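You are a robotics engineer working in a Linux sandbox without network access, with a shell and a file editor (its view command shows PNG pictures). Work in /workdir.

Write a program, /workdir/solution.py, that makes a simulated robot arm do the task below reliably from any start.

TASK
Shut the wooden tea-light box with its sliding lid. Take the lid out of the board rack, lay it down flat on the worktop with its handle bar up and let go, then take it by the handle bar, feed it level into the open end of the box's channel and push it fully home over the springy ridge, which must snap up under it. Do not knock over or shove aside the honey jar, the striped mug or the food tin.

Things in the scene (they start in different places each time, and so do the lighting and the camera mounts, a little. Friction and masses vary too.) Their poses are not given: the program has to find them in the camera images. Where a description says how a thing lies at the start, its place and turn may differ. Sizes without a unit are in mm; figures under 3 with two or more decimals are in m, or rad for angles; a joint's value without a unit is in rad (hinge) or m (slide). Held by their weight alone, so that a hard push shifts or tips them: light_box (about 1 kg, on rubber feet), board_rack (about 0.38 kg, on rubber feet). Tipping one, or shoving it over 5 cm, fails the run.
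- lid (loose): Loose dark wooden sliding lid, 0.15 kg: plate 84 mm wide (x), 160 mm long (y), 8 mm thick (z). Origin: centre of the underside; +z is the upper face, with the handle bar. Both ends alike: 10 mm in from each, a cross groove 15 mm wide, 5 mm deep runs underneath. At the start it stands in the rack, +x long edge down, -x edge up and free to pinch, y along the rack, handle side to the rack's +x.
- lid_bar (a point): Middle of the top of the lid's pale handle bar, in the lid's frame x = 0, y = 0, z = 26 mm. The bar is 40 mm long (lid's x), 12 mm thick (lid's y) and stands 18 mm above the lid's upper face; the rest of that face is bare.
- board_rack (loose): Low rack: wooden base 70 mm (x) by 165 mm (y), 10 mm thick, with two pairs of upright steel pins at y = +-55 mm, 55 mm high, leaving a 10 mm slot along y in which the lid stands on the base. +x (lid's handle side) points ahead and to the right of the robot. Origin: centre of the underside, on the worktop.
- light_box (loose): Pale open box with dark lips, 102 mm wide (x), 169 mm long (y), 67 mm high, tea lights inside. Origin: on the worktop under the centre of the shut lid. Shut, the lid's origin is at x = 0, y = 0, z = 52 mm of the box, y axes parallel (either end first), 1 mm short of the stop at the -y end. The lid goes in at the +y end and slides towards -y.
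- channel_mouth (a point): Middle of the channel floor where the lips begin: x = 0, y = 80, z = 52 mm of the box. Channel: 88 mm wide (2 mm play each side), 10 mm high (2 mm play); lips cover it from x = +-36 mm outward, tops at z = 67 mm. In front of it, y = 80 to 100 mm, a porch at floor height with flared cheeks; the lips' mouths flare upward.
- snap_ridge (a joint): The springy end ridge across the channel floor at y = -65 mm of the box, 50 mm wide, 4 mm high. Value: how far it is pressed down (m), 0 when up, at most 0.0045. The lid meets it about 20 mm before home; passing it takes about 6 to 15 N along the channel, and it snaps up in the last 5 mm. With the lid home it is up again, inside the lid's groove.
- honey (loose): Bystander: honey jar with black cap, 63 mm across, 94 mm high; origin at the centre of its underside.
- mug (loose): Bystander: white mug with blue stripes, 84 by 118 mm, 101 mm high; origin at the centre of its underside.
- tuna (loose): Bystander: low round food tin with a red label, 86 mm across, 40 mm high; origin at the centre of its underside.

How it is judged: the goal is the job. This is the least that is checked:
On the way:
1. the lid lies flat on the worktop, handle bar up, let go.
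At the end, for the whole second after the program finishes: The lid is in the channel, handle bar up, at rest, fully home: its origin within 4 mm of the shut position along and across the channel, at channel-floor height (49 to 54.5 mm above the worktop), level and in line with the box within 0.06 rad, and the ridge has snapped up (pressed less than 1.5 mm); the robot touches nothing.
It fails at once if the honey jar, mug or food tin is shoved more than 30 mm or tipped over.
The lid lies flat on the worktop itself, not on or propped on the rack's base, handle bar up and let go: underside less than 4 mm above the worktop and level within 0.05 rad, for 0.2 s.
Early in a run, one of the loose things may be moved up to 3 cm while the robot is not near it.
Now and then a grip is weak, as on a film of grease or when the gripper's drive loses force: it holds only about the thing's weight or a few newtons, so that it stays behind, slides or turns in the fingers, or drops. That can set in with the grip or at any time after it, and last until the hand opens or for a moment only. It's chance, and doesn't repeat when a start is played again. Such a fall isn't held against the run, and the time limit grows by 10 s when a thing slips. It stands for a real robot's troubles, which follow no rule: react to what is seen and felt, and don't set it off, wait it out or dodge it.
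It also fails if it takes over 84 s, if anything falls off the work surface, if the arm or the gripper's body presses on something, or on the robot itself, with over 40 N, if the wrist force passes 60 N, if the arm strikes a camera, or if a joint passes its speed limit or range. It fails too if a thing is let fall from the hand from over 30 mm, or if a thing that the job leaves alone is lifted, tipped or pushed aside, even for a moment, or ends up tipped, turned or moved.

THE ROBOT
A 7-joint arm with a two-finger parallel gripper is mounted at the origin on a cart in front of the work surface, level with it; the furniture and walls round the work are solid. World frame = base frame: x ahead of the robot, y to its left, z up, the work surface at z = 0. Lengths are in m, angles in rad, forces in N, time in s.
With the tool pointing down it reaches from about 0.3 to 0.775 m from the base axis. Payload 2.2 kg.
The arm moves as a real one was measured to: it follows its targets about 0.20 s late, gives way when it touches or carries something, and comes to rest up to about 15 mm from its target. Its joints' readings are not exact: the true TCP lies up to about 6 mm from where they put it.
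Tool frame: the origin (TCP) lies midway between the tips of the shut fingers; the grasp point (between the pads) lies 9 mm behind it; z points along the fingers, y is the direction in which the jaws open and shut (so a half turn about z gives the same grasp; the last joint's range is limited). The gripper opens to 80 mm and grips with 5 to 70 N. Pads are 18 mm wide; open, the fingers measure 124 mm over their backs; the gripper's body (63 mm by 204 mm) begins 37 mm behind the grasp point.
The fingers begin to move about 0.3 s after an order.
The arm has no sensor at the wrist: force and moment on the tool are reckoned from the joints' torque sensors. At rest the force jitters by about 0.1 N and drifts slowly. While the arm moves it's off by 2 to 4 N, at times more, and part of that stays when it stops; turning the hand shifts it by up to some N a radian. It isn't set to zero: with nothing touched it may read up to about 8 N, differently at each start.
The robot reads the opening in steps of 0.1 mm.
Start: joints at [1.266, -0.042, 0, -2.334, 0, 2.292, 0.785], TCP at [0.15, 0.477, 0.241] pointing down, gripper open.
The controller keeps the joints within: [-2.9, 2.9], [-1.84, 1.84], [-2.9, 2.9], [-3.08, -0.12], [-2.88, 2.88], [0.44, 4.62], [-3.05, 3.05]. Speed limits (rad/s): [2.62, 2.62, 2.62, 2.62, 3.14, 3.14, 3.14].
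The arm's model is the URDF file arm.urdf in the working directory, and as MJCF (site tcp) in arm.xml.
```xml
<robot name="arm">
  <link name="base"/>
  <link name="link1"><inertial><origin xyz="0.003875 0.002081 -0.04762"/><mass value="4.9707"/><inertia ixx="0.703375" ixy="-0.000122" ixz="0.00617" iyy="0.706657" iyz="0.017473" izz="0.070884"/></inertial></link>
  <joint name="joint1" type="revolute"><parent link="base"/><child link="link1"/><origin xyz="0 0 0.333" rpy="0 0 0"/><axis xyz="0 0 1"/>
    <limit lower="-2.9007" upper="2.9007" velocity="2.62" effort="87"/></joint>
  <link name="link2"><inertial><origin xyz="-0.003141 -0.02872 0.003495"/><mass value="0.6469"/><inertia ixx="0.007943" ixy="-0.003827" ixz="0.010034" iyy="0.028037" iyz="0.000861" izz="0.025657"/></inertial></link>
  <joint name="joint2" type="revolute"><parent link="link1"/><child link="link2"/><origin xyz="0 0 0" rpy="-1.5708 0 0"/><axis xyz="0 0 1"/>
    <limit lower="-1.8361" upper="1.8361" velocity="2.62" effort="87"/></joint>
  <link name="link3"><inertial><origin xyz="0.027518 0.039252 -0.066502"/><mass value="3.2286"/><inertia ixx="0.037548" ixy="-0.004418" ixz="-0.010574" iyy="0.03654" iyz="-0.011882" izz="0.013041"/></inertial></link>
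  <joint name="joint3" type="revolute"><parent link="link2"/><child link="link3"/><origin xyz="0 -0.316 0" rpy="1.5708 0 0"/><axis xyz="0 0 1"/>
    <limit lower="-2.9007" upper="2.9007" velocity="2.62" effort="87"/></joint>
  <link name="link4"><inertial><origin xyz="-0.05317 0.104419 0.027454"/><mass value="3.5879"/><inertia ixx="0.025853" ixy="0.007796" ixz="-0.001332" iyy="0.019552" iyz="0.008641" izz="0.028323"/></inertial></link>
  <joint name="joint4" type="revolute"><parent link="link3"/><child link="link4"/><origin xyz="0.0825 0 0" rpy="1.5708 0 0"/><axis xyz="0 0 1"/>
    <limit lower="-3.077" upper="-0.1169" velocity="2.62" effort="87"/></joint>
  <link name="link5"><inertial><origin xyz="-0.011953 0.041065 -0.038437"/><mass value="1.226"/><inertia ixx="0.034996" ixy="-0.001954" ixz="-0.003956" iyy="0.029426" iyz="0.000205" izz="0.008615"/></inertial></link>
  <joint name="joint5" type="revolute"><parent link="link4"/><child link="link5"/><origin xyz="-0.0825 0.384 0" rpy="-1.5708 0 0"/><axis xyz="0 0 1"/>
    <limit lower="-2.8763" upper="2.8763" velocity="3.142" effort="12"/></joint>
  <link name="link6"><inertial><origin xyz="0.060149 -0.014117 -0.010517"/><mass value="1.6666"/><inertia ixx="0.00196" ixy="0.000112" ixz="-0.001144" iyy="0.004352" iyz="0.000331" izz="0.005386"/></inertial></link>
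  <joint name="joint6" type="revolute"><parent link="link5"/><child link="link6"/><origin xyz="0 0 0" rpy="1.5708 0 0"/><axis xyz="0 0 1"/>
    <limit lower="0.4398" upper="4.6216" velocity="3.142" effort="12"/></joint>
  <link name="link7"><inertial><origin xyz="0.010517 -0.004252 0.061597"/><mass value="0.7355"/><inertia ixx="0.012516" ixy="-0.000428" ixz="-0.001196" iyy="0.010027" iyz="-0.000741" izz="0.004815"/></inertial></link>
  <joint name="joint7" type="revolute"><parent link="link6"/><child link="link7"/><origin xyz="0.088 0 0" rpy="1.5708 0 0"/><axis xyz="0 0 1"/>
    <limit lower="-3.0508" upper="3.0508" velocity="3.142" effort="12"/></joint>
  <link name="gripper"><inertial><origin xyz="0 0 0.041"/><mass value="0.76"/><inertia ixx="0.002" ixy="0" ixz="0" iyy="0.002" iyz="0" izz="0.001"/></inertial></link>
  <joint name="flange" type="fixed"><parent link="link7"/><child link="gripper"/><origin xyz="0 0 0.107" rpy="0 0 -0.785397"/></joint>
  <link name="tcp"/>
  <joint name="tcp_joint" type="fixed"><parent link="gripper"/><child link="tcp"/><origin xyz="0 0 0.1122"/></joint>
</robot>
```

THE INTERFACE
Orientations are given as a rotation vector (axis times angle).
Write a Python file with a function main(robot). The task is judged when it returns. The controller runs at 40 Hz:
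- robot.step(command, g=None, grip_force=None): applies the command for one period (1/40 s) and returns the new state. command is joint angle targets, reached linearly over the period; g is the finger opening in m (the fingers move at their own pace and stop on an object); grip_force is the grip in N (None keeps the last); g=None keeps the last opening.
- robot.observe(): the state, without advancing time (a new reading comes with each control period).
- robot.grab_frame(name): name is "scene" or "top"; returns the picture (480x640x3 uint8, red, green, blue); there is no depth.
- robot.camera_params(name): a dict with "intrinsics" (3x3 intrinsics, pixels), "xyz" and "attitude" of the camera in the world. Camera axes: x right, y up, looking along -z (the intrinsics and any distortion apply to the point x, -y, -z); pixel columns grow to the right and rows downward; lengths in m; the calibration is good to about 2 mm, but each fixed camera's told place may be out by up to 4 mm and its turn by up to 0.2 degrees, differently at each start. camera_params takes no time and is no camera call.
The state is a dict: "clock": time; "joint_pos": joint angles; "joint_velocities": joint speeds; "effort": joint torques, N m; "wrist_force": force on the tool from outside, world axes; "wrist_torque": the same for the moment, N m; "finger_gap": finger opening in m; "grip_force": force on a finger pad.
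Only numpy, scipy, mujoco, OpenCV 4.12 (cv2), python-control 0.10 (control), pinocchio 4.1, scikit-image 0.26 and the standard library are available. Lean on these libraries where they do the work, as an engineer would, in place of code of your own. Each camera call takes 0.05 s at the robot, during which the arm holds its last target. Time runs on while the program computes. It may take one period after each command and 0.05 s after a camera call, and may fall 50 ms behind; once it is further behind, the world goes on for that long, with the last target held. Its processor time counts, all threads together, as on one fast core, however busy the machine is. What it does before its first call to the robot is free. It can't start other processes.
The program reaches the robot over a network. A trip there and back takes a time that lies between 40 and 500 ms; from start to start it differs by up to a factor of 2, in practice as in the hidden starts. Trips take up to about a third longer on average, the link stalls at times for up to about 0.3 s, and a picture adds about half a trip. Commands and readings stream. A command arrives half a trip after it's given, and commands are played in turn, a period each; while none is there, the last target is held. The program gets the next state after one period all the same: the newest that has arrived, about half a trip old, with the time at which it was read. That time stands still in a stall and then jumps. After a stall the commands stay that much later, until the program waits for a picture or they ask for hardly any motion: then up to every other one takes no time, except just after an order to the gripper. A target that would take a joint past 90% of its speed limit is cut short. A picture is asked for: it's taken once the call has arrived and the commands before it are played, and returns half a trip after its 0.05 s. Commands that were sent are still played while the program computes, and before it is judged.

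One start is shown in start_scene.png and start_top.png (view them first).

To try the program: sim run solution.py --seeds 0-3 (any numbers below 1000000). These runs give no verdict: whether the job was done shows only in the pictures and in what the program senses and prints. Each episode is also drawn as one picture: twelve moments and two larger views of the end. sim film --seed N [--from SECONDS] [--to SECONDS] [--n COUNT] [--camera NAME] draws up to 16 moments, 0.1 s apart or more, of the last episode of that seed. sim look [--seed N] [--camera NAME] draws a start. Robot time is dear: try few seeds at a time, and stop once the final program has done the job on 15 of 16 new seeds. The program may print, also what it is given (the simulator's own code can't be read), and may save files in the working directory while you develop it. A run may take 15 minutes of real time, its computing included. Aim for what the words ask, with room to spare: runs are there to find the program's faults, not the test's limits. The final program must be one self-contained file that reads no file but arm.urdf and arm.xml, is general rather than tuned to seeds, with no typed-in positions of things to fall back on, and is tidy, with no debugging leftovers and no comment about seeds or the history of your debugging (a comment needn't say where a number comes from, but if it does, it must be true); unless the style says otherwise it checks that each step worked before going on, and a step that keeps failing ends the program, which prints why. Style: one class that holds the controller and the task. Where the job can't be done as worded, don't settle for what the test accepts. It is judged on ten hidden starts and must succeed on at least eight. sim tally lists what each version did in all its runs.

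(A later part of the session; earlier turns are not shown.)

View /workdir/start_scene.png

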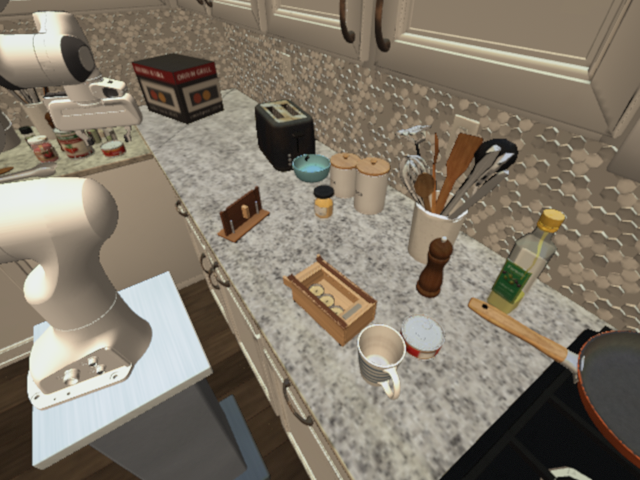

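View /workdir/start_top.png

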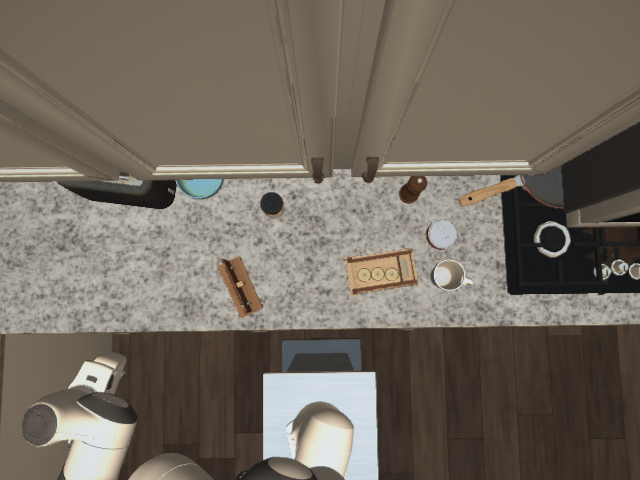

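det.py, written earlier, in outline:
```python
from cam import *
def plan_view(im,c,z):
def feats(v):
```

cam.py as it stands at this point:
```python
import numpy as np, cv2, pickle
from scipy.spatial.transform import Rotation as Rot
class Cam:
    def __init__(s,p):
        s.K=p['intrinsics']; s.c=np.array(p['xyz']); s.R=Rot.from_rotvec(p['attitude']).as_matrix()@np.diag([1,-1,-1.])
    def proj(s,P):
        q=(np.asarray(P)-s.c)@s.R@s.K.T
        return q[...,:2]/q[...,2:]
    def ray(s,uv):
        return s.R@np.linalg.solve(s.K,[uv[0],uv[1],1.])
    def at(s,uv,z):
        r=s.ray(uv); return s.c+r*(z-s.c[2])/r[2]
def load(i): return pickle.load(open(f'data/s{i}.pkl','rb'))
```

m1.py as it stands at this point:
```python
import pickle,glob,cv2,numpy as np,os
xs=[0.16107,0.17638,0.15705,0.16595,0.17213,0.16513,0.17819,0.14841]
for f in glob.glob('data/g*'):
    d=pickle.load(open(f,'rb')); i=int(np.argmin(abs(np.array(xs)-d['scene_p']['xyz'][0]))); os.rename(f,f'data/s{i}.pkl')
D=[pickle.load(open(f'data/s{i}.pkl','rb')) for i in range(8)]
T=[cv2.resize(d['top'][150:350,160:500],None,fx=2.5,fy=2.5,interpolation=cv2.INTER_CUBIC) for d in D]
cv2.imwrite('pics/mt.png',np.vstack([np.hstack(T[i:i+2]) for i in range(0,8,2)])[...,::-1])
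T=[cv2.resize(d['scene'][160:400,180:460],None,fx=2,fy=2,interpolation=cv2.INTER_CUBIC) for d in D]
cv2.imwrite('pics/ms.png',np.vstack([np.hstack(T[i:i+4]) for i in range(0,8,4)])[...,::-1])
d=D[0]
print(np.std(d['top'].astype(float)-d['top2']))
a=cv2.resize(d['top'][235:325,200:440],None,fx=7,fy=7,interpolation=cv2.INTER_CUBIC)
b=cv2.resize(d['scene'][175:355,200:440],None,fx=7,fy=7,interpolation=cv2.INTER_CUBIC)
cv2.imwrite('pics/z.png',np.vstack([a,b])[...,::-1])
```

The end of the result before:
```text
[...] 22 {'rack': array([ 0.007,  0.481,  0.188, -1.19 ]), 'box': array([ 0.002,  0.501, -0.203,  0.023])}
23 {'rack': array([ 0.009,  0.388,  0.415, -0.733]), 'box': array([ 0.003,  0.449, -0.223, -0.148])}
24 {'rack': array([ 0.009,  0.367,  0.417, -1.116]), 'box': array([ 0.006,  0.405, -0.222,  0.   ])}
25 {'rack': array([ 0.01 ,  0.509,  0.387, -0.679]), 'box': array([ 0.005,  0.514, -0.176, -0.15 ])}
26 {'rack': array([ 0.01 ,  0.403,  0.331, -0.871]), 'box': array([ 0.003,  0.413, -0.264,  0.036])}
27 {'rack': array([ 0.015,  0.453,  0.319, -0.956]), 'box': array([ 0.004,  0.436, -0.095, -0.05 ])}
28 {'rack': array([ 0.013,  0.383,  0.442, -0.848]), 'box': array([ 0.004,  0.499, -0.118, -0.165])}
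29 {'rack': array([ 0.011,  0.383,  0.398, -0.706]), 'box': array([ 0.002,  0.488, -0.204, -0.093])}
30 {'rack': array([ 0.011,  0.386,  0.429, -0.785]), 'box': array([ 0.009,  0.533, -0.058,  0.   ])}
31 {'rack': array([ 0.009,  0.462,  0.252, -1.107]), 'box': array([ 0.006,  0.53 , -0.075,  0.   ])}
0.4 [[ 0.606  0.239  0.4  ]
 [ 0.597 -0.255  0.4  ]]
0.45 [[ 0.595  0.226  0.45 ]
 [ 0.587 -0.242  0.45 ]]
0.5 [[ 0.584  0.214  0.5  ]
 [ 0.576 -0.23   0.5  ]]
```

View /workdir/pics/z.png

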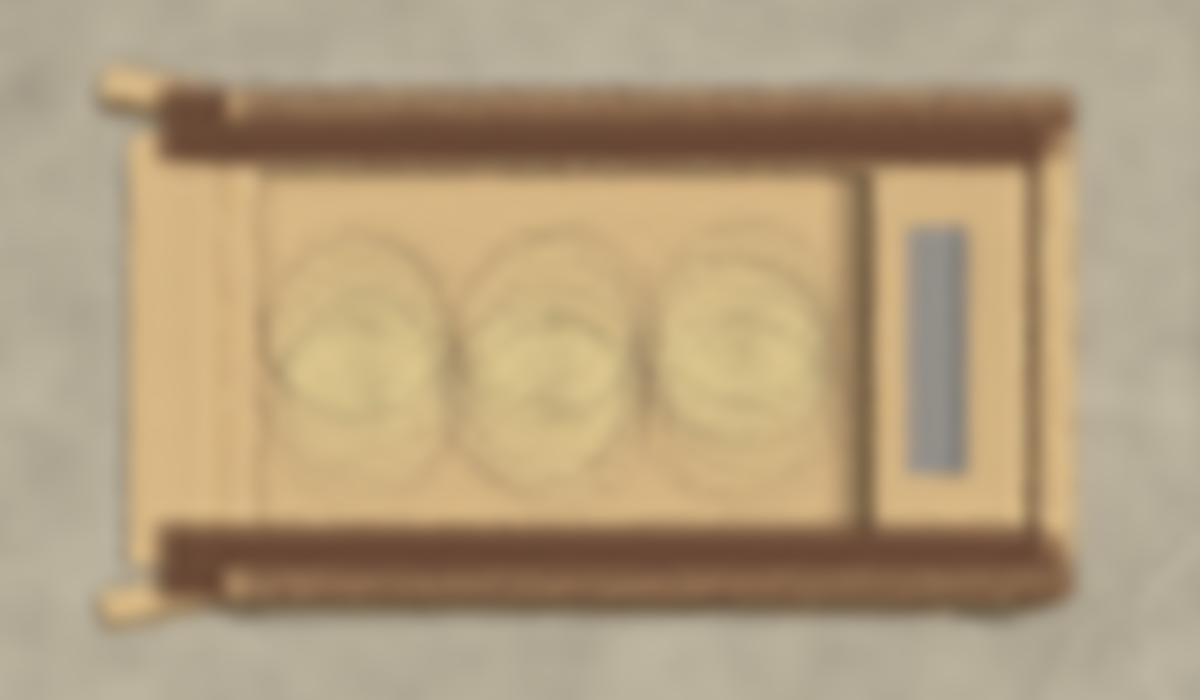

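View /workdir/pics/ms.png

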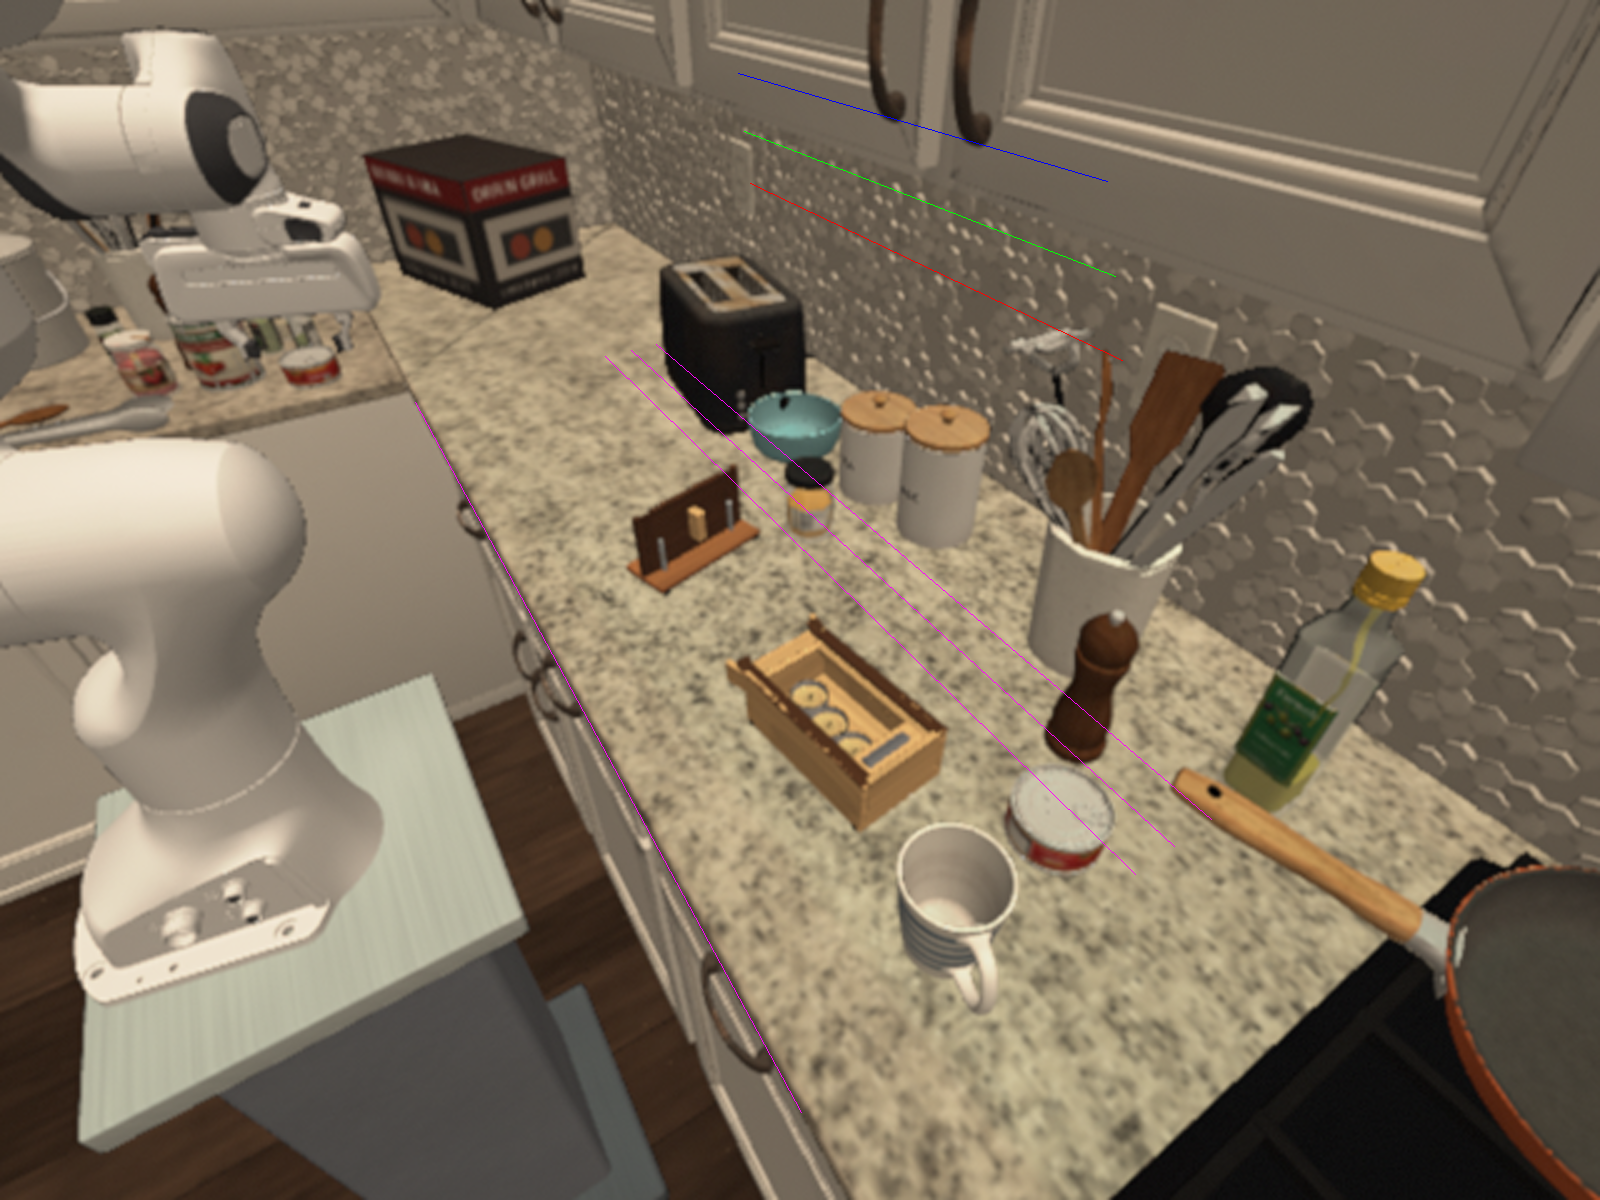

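```bash
cd /workdir; cat > kin.py <<'E'
import mujoco, numpy as np
from scipy.spatial.transform import Rotation as Rot
M=mujoco.MjModel.from_xml_path('arm.xml'); D=mujoco.MjData(M)
LO,HI=M.jnt_range.T
def fk(q):
    D.qpos[:]=q; mujoco.mj_kinematics(M,D); return D.site_xpos[0].copy(), D.site_xmat[0].reshape(3,3).copy()
def jac(q):
    fk(q); mujoco.mj_comPos(M,D); J=np.zeros((6,7)); mujoco.mj_jacSite(M,D,J[:3],J[3:],0); return J
def ik(p,R,q,n=60,pull=.1):
    q=q.copy(); mid=np.array([q[0],0,0,-2,0,2,0.8])
    for i in range(n):
        pp,RR=fk(q); e=np.r_[p-pp,Rot.from_matrix(R@RR.T).as_rotvec()]; J=jac(q)
        Ji=J.T@np.linalg.inv(J@J.T+1e-5*np.eye(6))
        dq=Ji@e+pull*(np.eye(7)-Ji@J)@((mid-q)*[0,1,1,1,1,1,.2])*(i<n-5)
        q=np.clip(q+dq*min(1,.3/abs(dq).max()),LO+.05,HI-.05)
    return q,np.linalg.norm(e)
def tool(yaw,tilt,flip=1):
    ex=np.array([np.cos(yaw),np.sin(yaw),0]); z=np.sin(tilt)*ex-[0,0,np.cos(tilt)]; y=flip*np.cross(ex,[0,0,1.])
    return np.c_[np.cross(y,z),y,z]
E
cat > exp1.py <<'E'
import sys; sys.path.insert(0,'/workdir')
from kin import *; from det import *
def main(robot):
    log=[];pics=[]
    P={n:robot.camera_params(n) for n in ('scene','top')}
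    q=robot.observe()['joint_pos'].copy()
    def step(c,**k):
        s=robot.step(c,**k); log.append((c.copy(),s))
    def snap():
        pics.append({n:robot.grab_frame(n) for n in P}|{'s':robot.observe()})
    snap(); o=rough(pics[0]['top'],Cam(P['top'])); _,x,y,t=o['rack']
    def jm(q1,T):
        nonlocal q
        for u in np.linspace(0,1,int(T*40))[1:]: step(q+(q1-q)*u**3*(10-15*u+6*u*u))
        q=q1
    def hold(T,**k):
        for i in range(int(T*40)): step(q,**k)
    def lin(d,T):
        nonlocal q
        p,R=fk(q)
        for u in np.linspace(0,1,int(T*40))[1:]:
            q,_=ik(p+np.array(d)*u,R,q,2,0); step(q)
    R=tool(t,-np.pi/4); ex=np.array([np.cos(t),np.sin(t),0])
    p=np.array([x,y,.052])+ex*.013-R[:,2]*.035
    q1,e=ik(p+[0,0,.1],R,q); print(q1,e)
    step(q,g=.045); jm(q1,2.5); hold(.7); snap()
    lin([0,0,-.1],1.5); hold(1); snap(); hold(1,g=0); snap()
    lin([0,0,.12],1); 
    q1,e=ik(np.array([.42,.08,.15]),tool(0,0),q); print(q1,e)
    jm(q1,2); hold(.3); lin([0,0,-.08],1); hold(1); snap(); hold(1,g=.045); snap()
    hold(.1,g=0)
    for d in ([.02,0,0],[-.02,0,0],[0,.02,0],[0,-.02,0]): lin(d,1.2); hold(.4)
    lin([0,0,-.05],1); hold(.3)
    f0=log[-1][1]['wrist_force'][2]
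    for i in range(100):
        lin([0,0,-.0005],.05)
        if log[-1][1]['wrist_force'][2]-f0>12: break
    hold(.5); snap(); lin([0,0,.05],1.5); hold(.3)
    pickle.dump((P,log,pics),open('data/e1.pkl','wb'))
E
python - <<'E'
from kin import *
np.set_printoptions(precision=2,suppress=True)
q0=np.array([1.266, -0.042, 0, -2.334, 0, 2.292, 0.785])
for x,y,t in [(0.477,0.292,-.879),(.367,.417,-1.116),(.428,.173,-1.23),(.51,.4,-.68),(.39,.263,-.64)]:
  for f in (1,-1):
    q,e=ik(np.array([x,y,.05]),tool(t,-np.pi/4,f),q0,200); print(x,y,t,f,q,round(e,4),D.xpos[5],D.xpos[7])
E
```

```text
0.477 0.292 -0.879 1 [ 0.1   0.67  0.27 -1.93  0.68  2.14  1.49] 0.0 [0.5  0.17 0.25] [0.58 0.17 0.2 ]
0.477 0.292 -0.879 -1 [-0.06  0.71  0.44 -1.94  0.56  2.2  -1.58] 0.0 [0.5  0.17 0.25] [0.58 0.17 0.2 ]
0.367 0.417 -1.116 1 [ 0.43  0.54  0.27 -2.17  1.23  2.47  1.47] 0.0 [0.36 0.3  0.25] [0.44 0.28 0.2 ]
0.367 0.417 -1.116 -1 [ 0.31  0.57  0.4  -2.18  1.16  2.52 -1.65] 0.0 [0.36 0.3  0.25] [0.44 0.28 0.2 ]
0.428 0.173 -1.23 1 [-0.07  0.44  0.22 -2.33  0.98  2.29  1.31] 0.0 [0.42 0.06 0.26] [0.48 0.03 0.2 ]
0.428 0.173 -1.23 -1 [-0.23  0.46  0.38 -2.34  0.91  2.35 -1.79] 0.0 [0.42 0.06 0.26] [0.48 0.03 0.2 ]
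0.51 0.4 -0.68 1 [ 0.26  0.91  0.27 -1.49  0.53  1.97  1.62] 0.0 [0.56 0.28 0.25] [0.63 0.3  0.2 ]
0.51 0.4 -0.68 -1 [ 0.17  0.94  0.4  -1.5   0.43  2.   -1.46] 0.0 [0.56 0.27 0.24] [0.63 0.3  0.2 ]
0.39 0.263 -0.64 1 [ 0.16  0.53  0.21 -2.15  0.63  2.11  1.3 ] 0.0 [0.44 0.17 0.26] [0.51 0.17 0.2 ]
0.39 0.263 -0.64 -1 [-0.02  0.56  0.39 -2.16  0.53  2.15 -1.77] 0.0 [0.44 0.16 0.26] [0.51 0.17 0.2 ]
```

```bash
cd /workdir; sim run exp1.py --seeds 0; ls pics; python -c "import matplotlib; print('mpl')"
```

```text
seed 0: ran (27.12 s)
  peaks (forces smoothed over 0.04 s; joint_speed as a share of its limit): {'wrist_N': 10.73, 'joint_speed': 0.34}
  printed:
    [ 0.09360507  0.44475095  0.18706403 -1.90438923  0.66397928  1.89306292
      1.57752578] 6.148500729454585e-16
    [ 1.80184057e-01 -4.70491050e-02  8.13360095e-03 -2.63526152e+00
      7.13889227e-04  2.58821386e+00  9.73098659e-01] 6.132977402035877e-16
seed 0 drawn, picture: /workdir/pics/film_33_0.png
1 run
film_33_0.png
look_1.png
ms.png
mt.png
z.png
mpl
```

```bash
cd /workdir; cat > pl.py <<'E'
import sys,pickle; from kin import *; from cam import *
import matplotlib; matplotlib.use('Agg'); import matplotlib.pyplot as plt
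P,log,pics=pickle.load(open('data/e1.pkl','rb'))
C=np.array([l[0] for l in log]); Q=np.array([l[1]['joint_pos'] for l in log]); t=np.array([l[1]['clock'] for l in log])
pc=np.array([fk(q)[0] for q in C]); pm=np.array([fk(q)[0] for q in Q])
re=np.array([Rot.from_matrix(fk(a)[1]@fk(b)[1].T).as_rotvec() for a,b in zip(Q,C)])
f,a=plt.subplots(6,1,figsize=(18,18),sharex=True)
a[0].plot(t,pc-pc[600],'--');a[0].plot(t,pm-pc[600]); a[0].set_ylim(-.08,.08)
a[1].plot(t,(pm-pc)*1e3);a[1].set_ylim(-20,20);a[2].plot(t,Q-C);a[2].set_ylim(-.04,.04);a[2].legend(range(1,8))
a[3].plot(t,re); a[3].set_ylim(-.04,.04)
a[4].plot(t,[l[1]['wrist_force'] for l in log]);a[5].plot(t,[l[1]['finger_gap'] for l in log]); a[5].plot(t,t*0+np.r_[0,np.diff(t)],'.');a[5].set_ylim(0,.1)
for x in a:x.grid()
plt.tight_layout();plt.savefig('pics/p.png',dpi=90)
rows=[]
for n in P:
    c=Cam(P[n]); r=[]
    for p in pics[2:]:
        tc,R=fk(p['s']['joint_pos']); u,v=c.proj(tc).astype(int)
        im=cv2.resize(p[n][v-45:v+35,u-40:u+40],None,fx=6,fy=6,interpolation=cv2.INTER_CUBIC)
        for s in (1,-1):
            w=(c.proj(tc+s*R[:,1]*p['s']['finger_gap']/2)-[u-40,v-45]+.5)*6; cv2.circle(im,w.astype(int),2,(255,0,0),-1)
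        r.append(im)
    rows.append(np.hstack(r[:4]))
cv2.imwrite('pics/z.png',np.vstack(rows)[...,::-1])
E
python pl.py
```

View /workdir/pics/p.png

View /workdir/pics/z.png

View /workdir/pics/film_33_0.png

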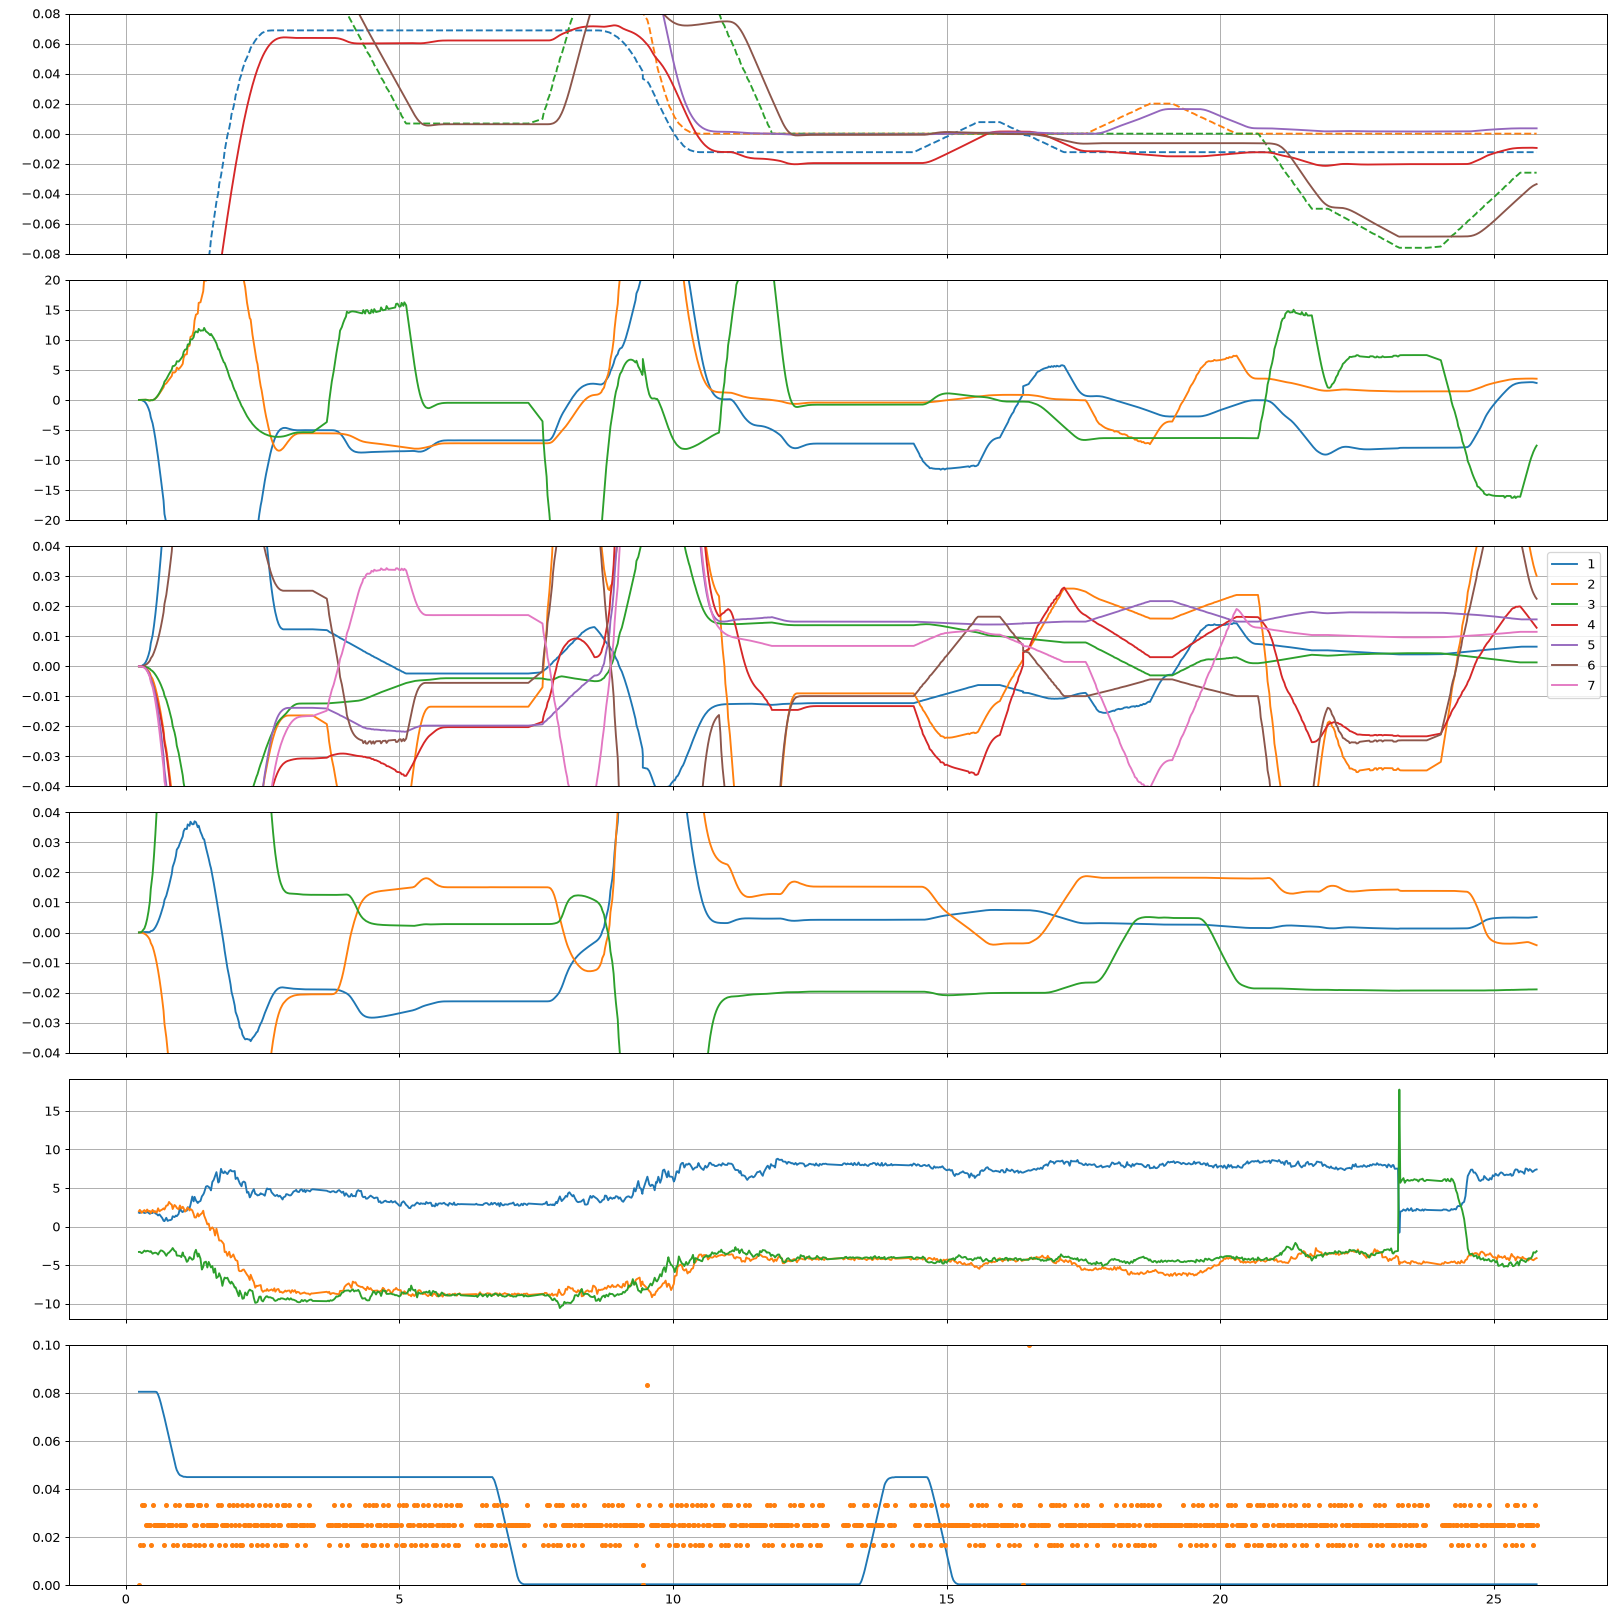

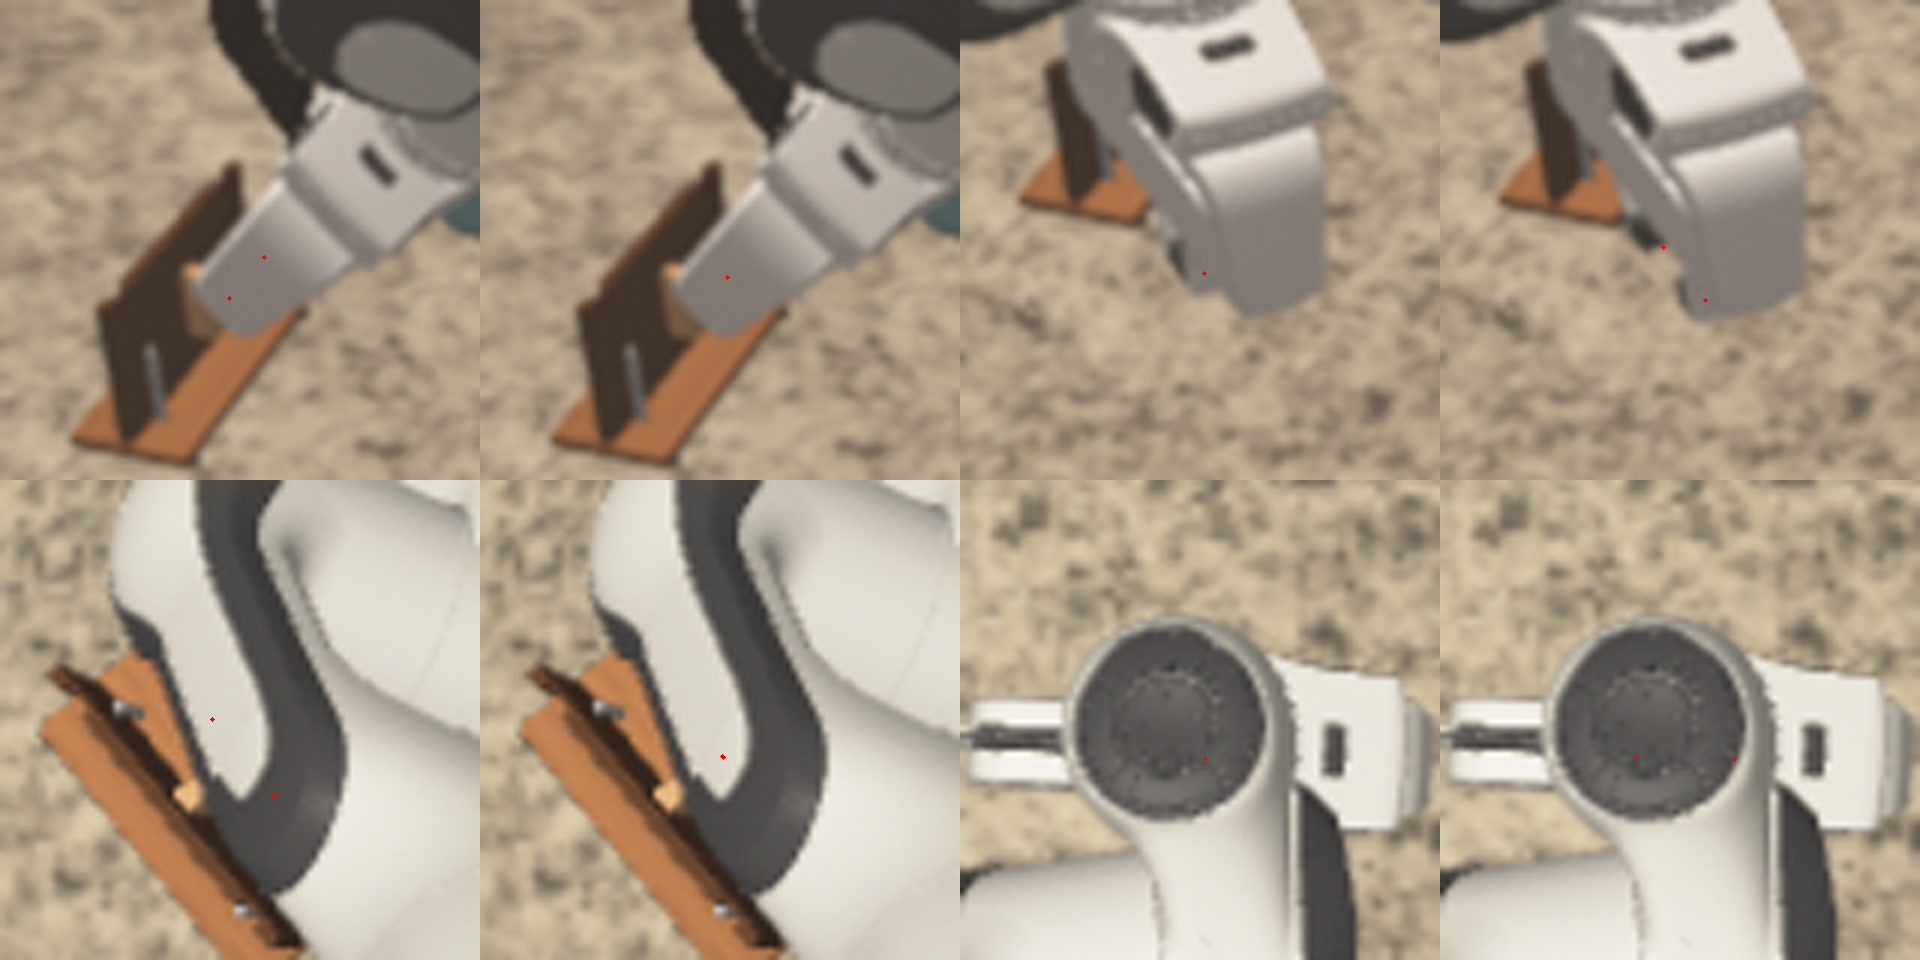

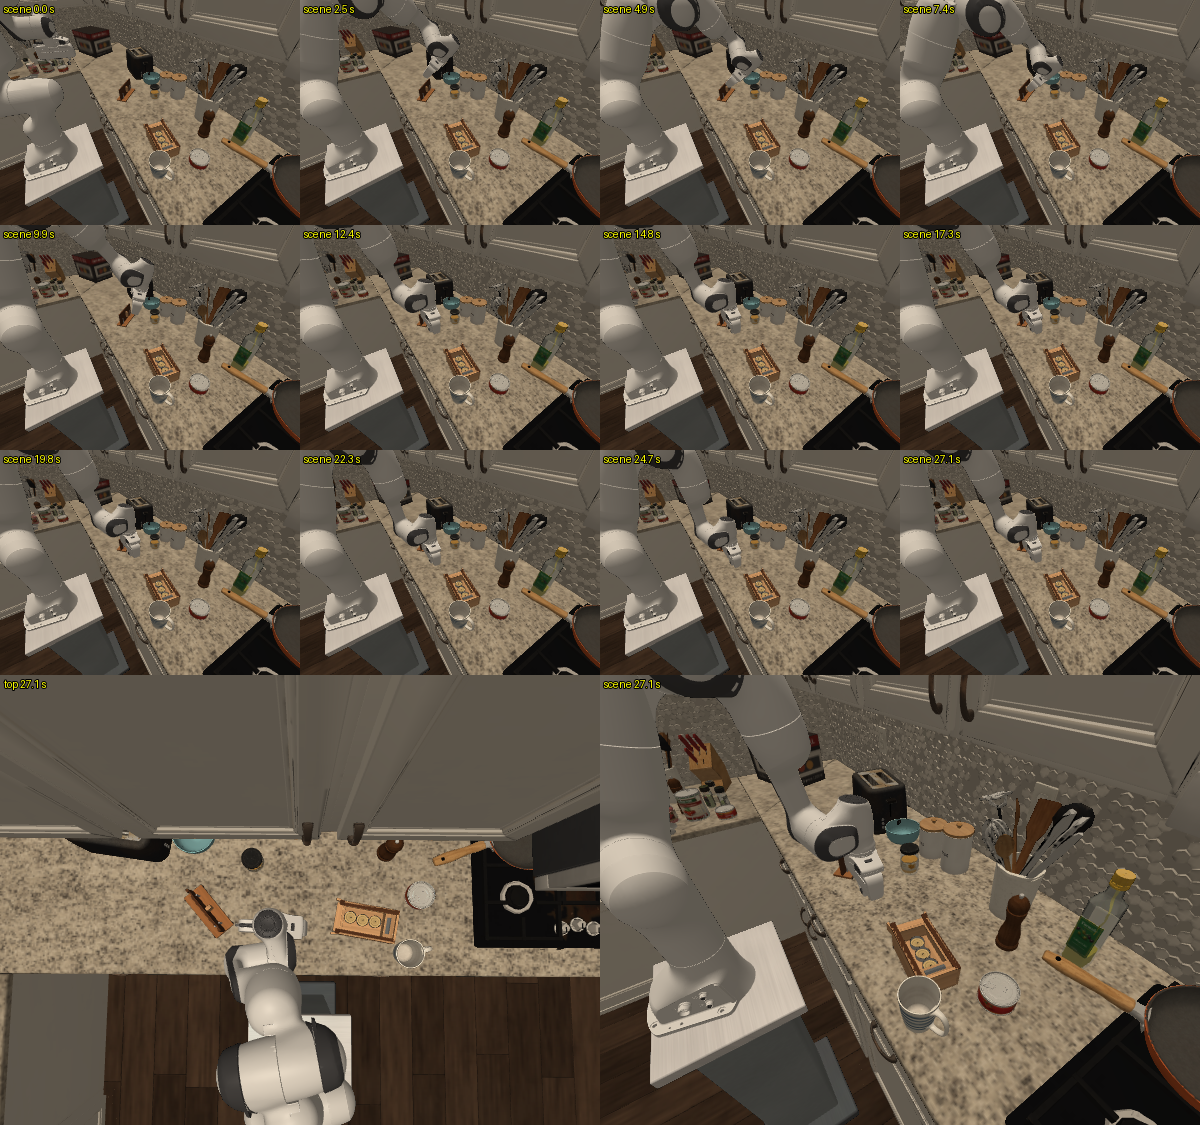

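```bash
cd /workdir; cat > idf.py <<'E'
import pickle; from kin import *
from scipy.optimize import least_squares
from scipy.signal import savgol_filter
np.set_printoptions(precision=3,suppress=True,linewidth=150)
P,log,pics=pickle.load(open('data/e1.pkl','rb'))
C=np.array([l[0] for l in log]); Q=np.array([l[1]['joint_pos'] for l in log]); t=np.array([l[1]['clock'] for l in log]); V=np.array([l[1]['joint_velocities'] for l in log])
ok=np.r_[True,np.diff(t)>0]&(t<23.1)
# send time of each command: lower envelope
k=np.arange(len(t)); off=t-k*.025
from scipy.ndimage import median_filter
ts=k*.025+median_filter(off,15)
Js=np.array([jac(q) for q in Q]); Ms=[]
for q in Q:
    D.qpos[:]=q; mujoco.mj_forward(M,D); m=np.zeros((7,7)); mujoco.mj_fullM(M,m,D.qM) if hasattr(D,'qM') and False else None
    for i in range(7): mujoco.mj_mulM(M,D,m[i],np.eye(7)[i])
    Ms.append(m)
Ms=np.array(Ms); A=savgol_filter(V,5,2,deriv=1,delta=.025,axis=0)
mv=(abs(V)>.012)&ok[:,None]
def res(x,full=False):
    Kq,Dq,f,c=x[:7],x[7:14],x[14:21],x[21:28]; kx,kr,dx,dr,dl=x[28:33]
    Cd=np.array([np.interp(t-dl,ts,C[:,j]) for j in range(7)]).T; e=Cd-Q
    tau=Kq*e+np.einsum('nij,i,nik,nk->nj',Js,np.repeat([kx,kr],3),Js,e)-Dq*V-np.einsum('nij,i,nik,nk->nj',Js,np.repeat([dx,dr],3),Js,V)-np.einsum('nij,nj->ni',Ms,A)
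    if full: return tau
    return np.r_[(tau-f*np.sign(V)-c)[mv],w*(x[:7]/x0[:7]-1),w*(x[28:30]/x0[28:30]-1)]
for kx,w in ((750,1000),(400,1000),(750,1)):
    x0=np.r_[40,30,50,25,35,25,10,4,6,5,5,3,2,1,np.ones(7)*.5,np.zeros(7),kx,15,37,2,.08]
    r=least_squares(res,x0,loss='soft_l1',f_scale=.1,x_scale='jac'); print(r.cost); print(r.x[:28].reshape(4,7),r.x[28:])
    if w==1000 and kx==750: xb=r.x
import matplotlib; matplotlib.use('Agg'); import matplotlib.pyplot as plt
tau=res(xb,True); f,a=plt.subplots(2,4,figsize=(18,9))
for j in range(7): a.flat[j].plot(V[ok,j],tau[ok,j],'.',ms=3); a.flat[j].set_xlim(-.2,.2); a.flat[j].set_ylim(-2.5,2.5); a.flat[j].grid()
a.flat[7].plot(off)
plt.tight_layout();plt.savefig('pics/p.png',dpi=80)
E
python idf.py
```

View /workdir/pics/p.png

```text
73.02799881202978
[[40.    30.    50.    25.    35.    25.    10.   ]
 [ 1.4    5.113 12.688  5.306  8.488  0.519  4.601]
 [ 0.647  1.22   1.212  1.476  0.948  1.216  0.226]
 [ 0.333 -2.267  1.243  2.08   0.17   0.343 -0.078]] [749.863  15.     61.842   0.166   0.15 ]
36.8025944857612
[[40.    30.    50.    25.    35.    25.    10.   ]
 [ 4.642  6.259 10.735  6.415  6.855  3.077  2.769]
 [ 0.583  0.892  0.852  0.939  0.78   0.784  0.317]
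 [ 0.073 -1.301  0.517  1.165 -0.05   0.177 -0.082]] [399.987  15.     42.482   1.563   0.11 ]
13.422640619987403
[[ 27.273  18.16  -36.078  -0.101   1.037   5.693  -0.685]
 [  6.432   5.205  -9.649   0.661   0.452   0.967  -0.055]
 [  0.334   0.463  -0.472   0.144   0.147   0.206   0.01 ]
 [ -0.068  -0.417  -0.31    0.254   0.004   0.069  -0.01 ]] [116.975   1.68   24.869   0.372  -0.007]
```

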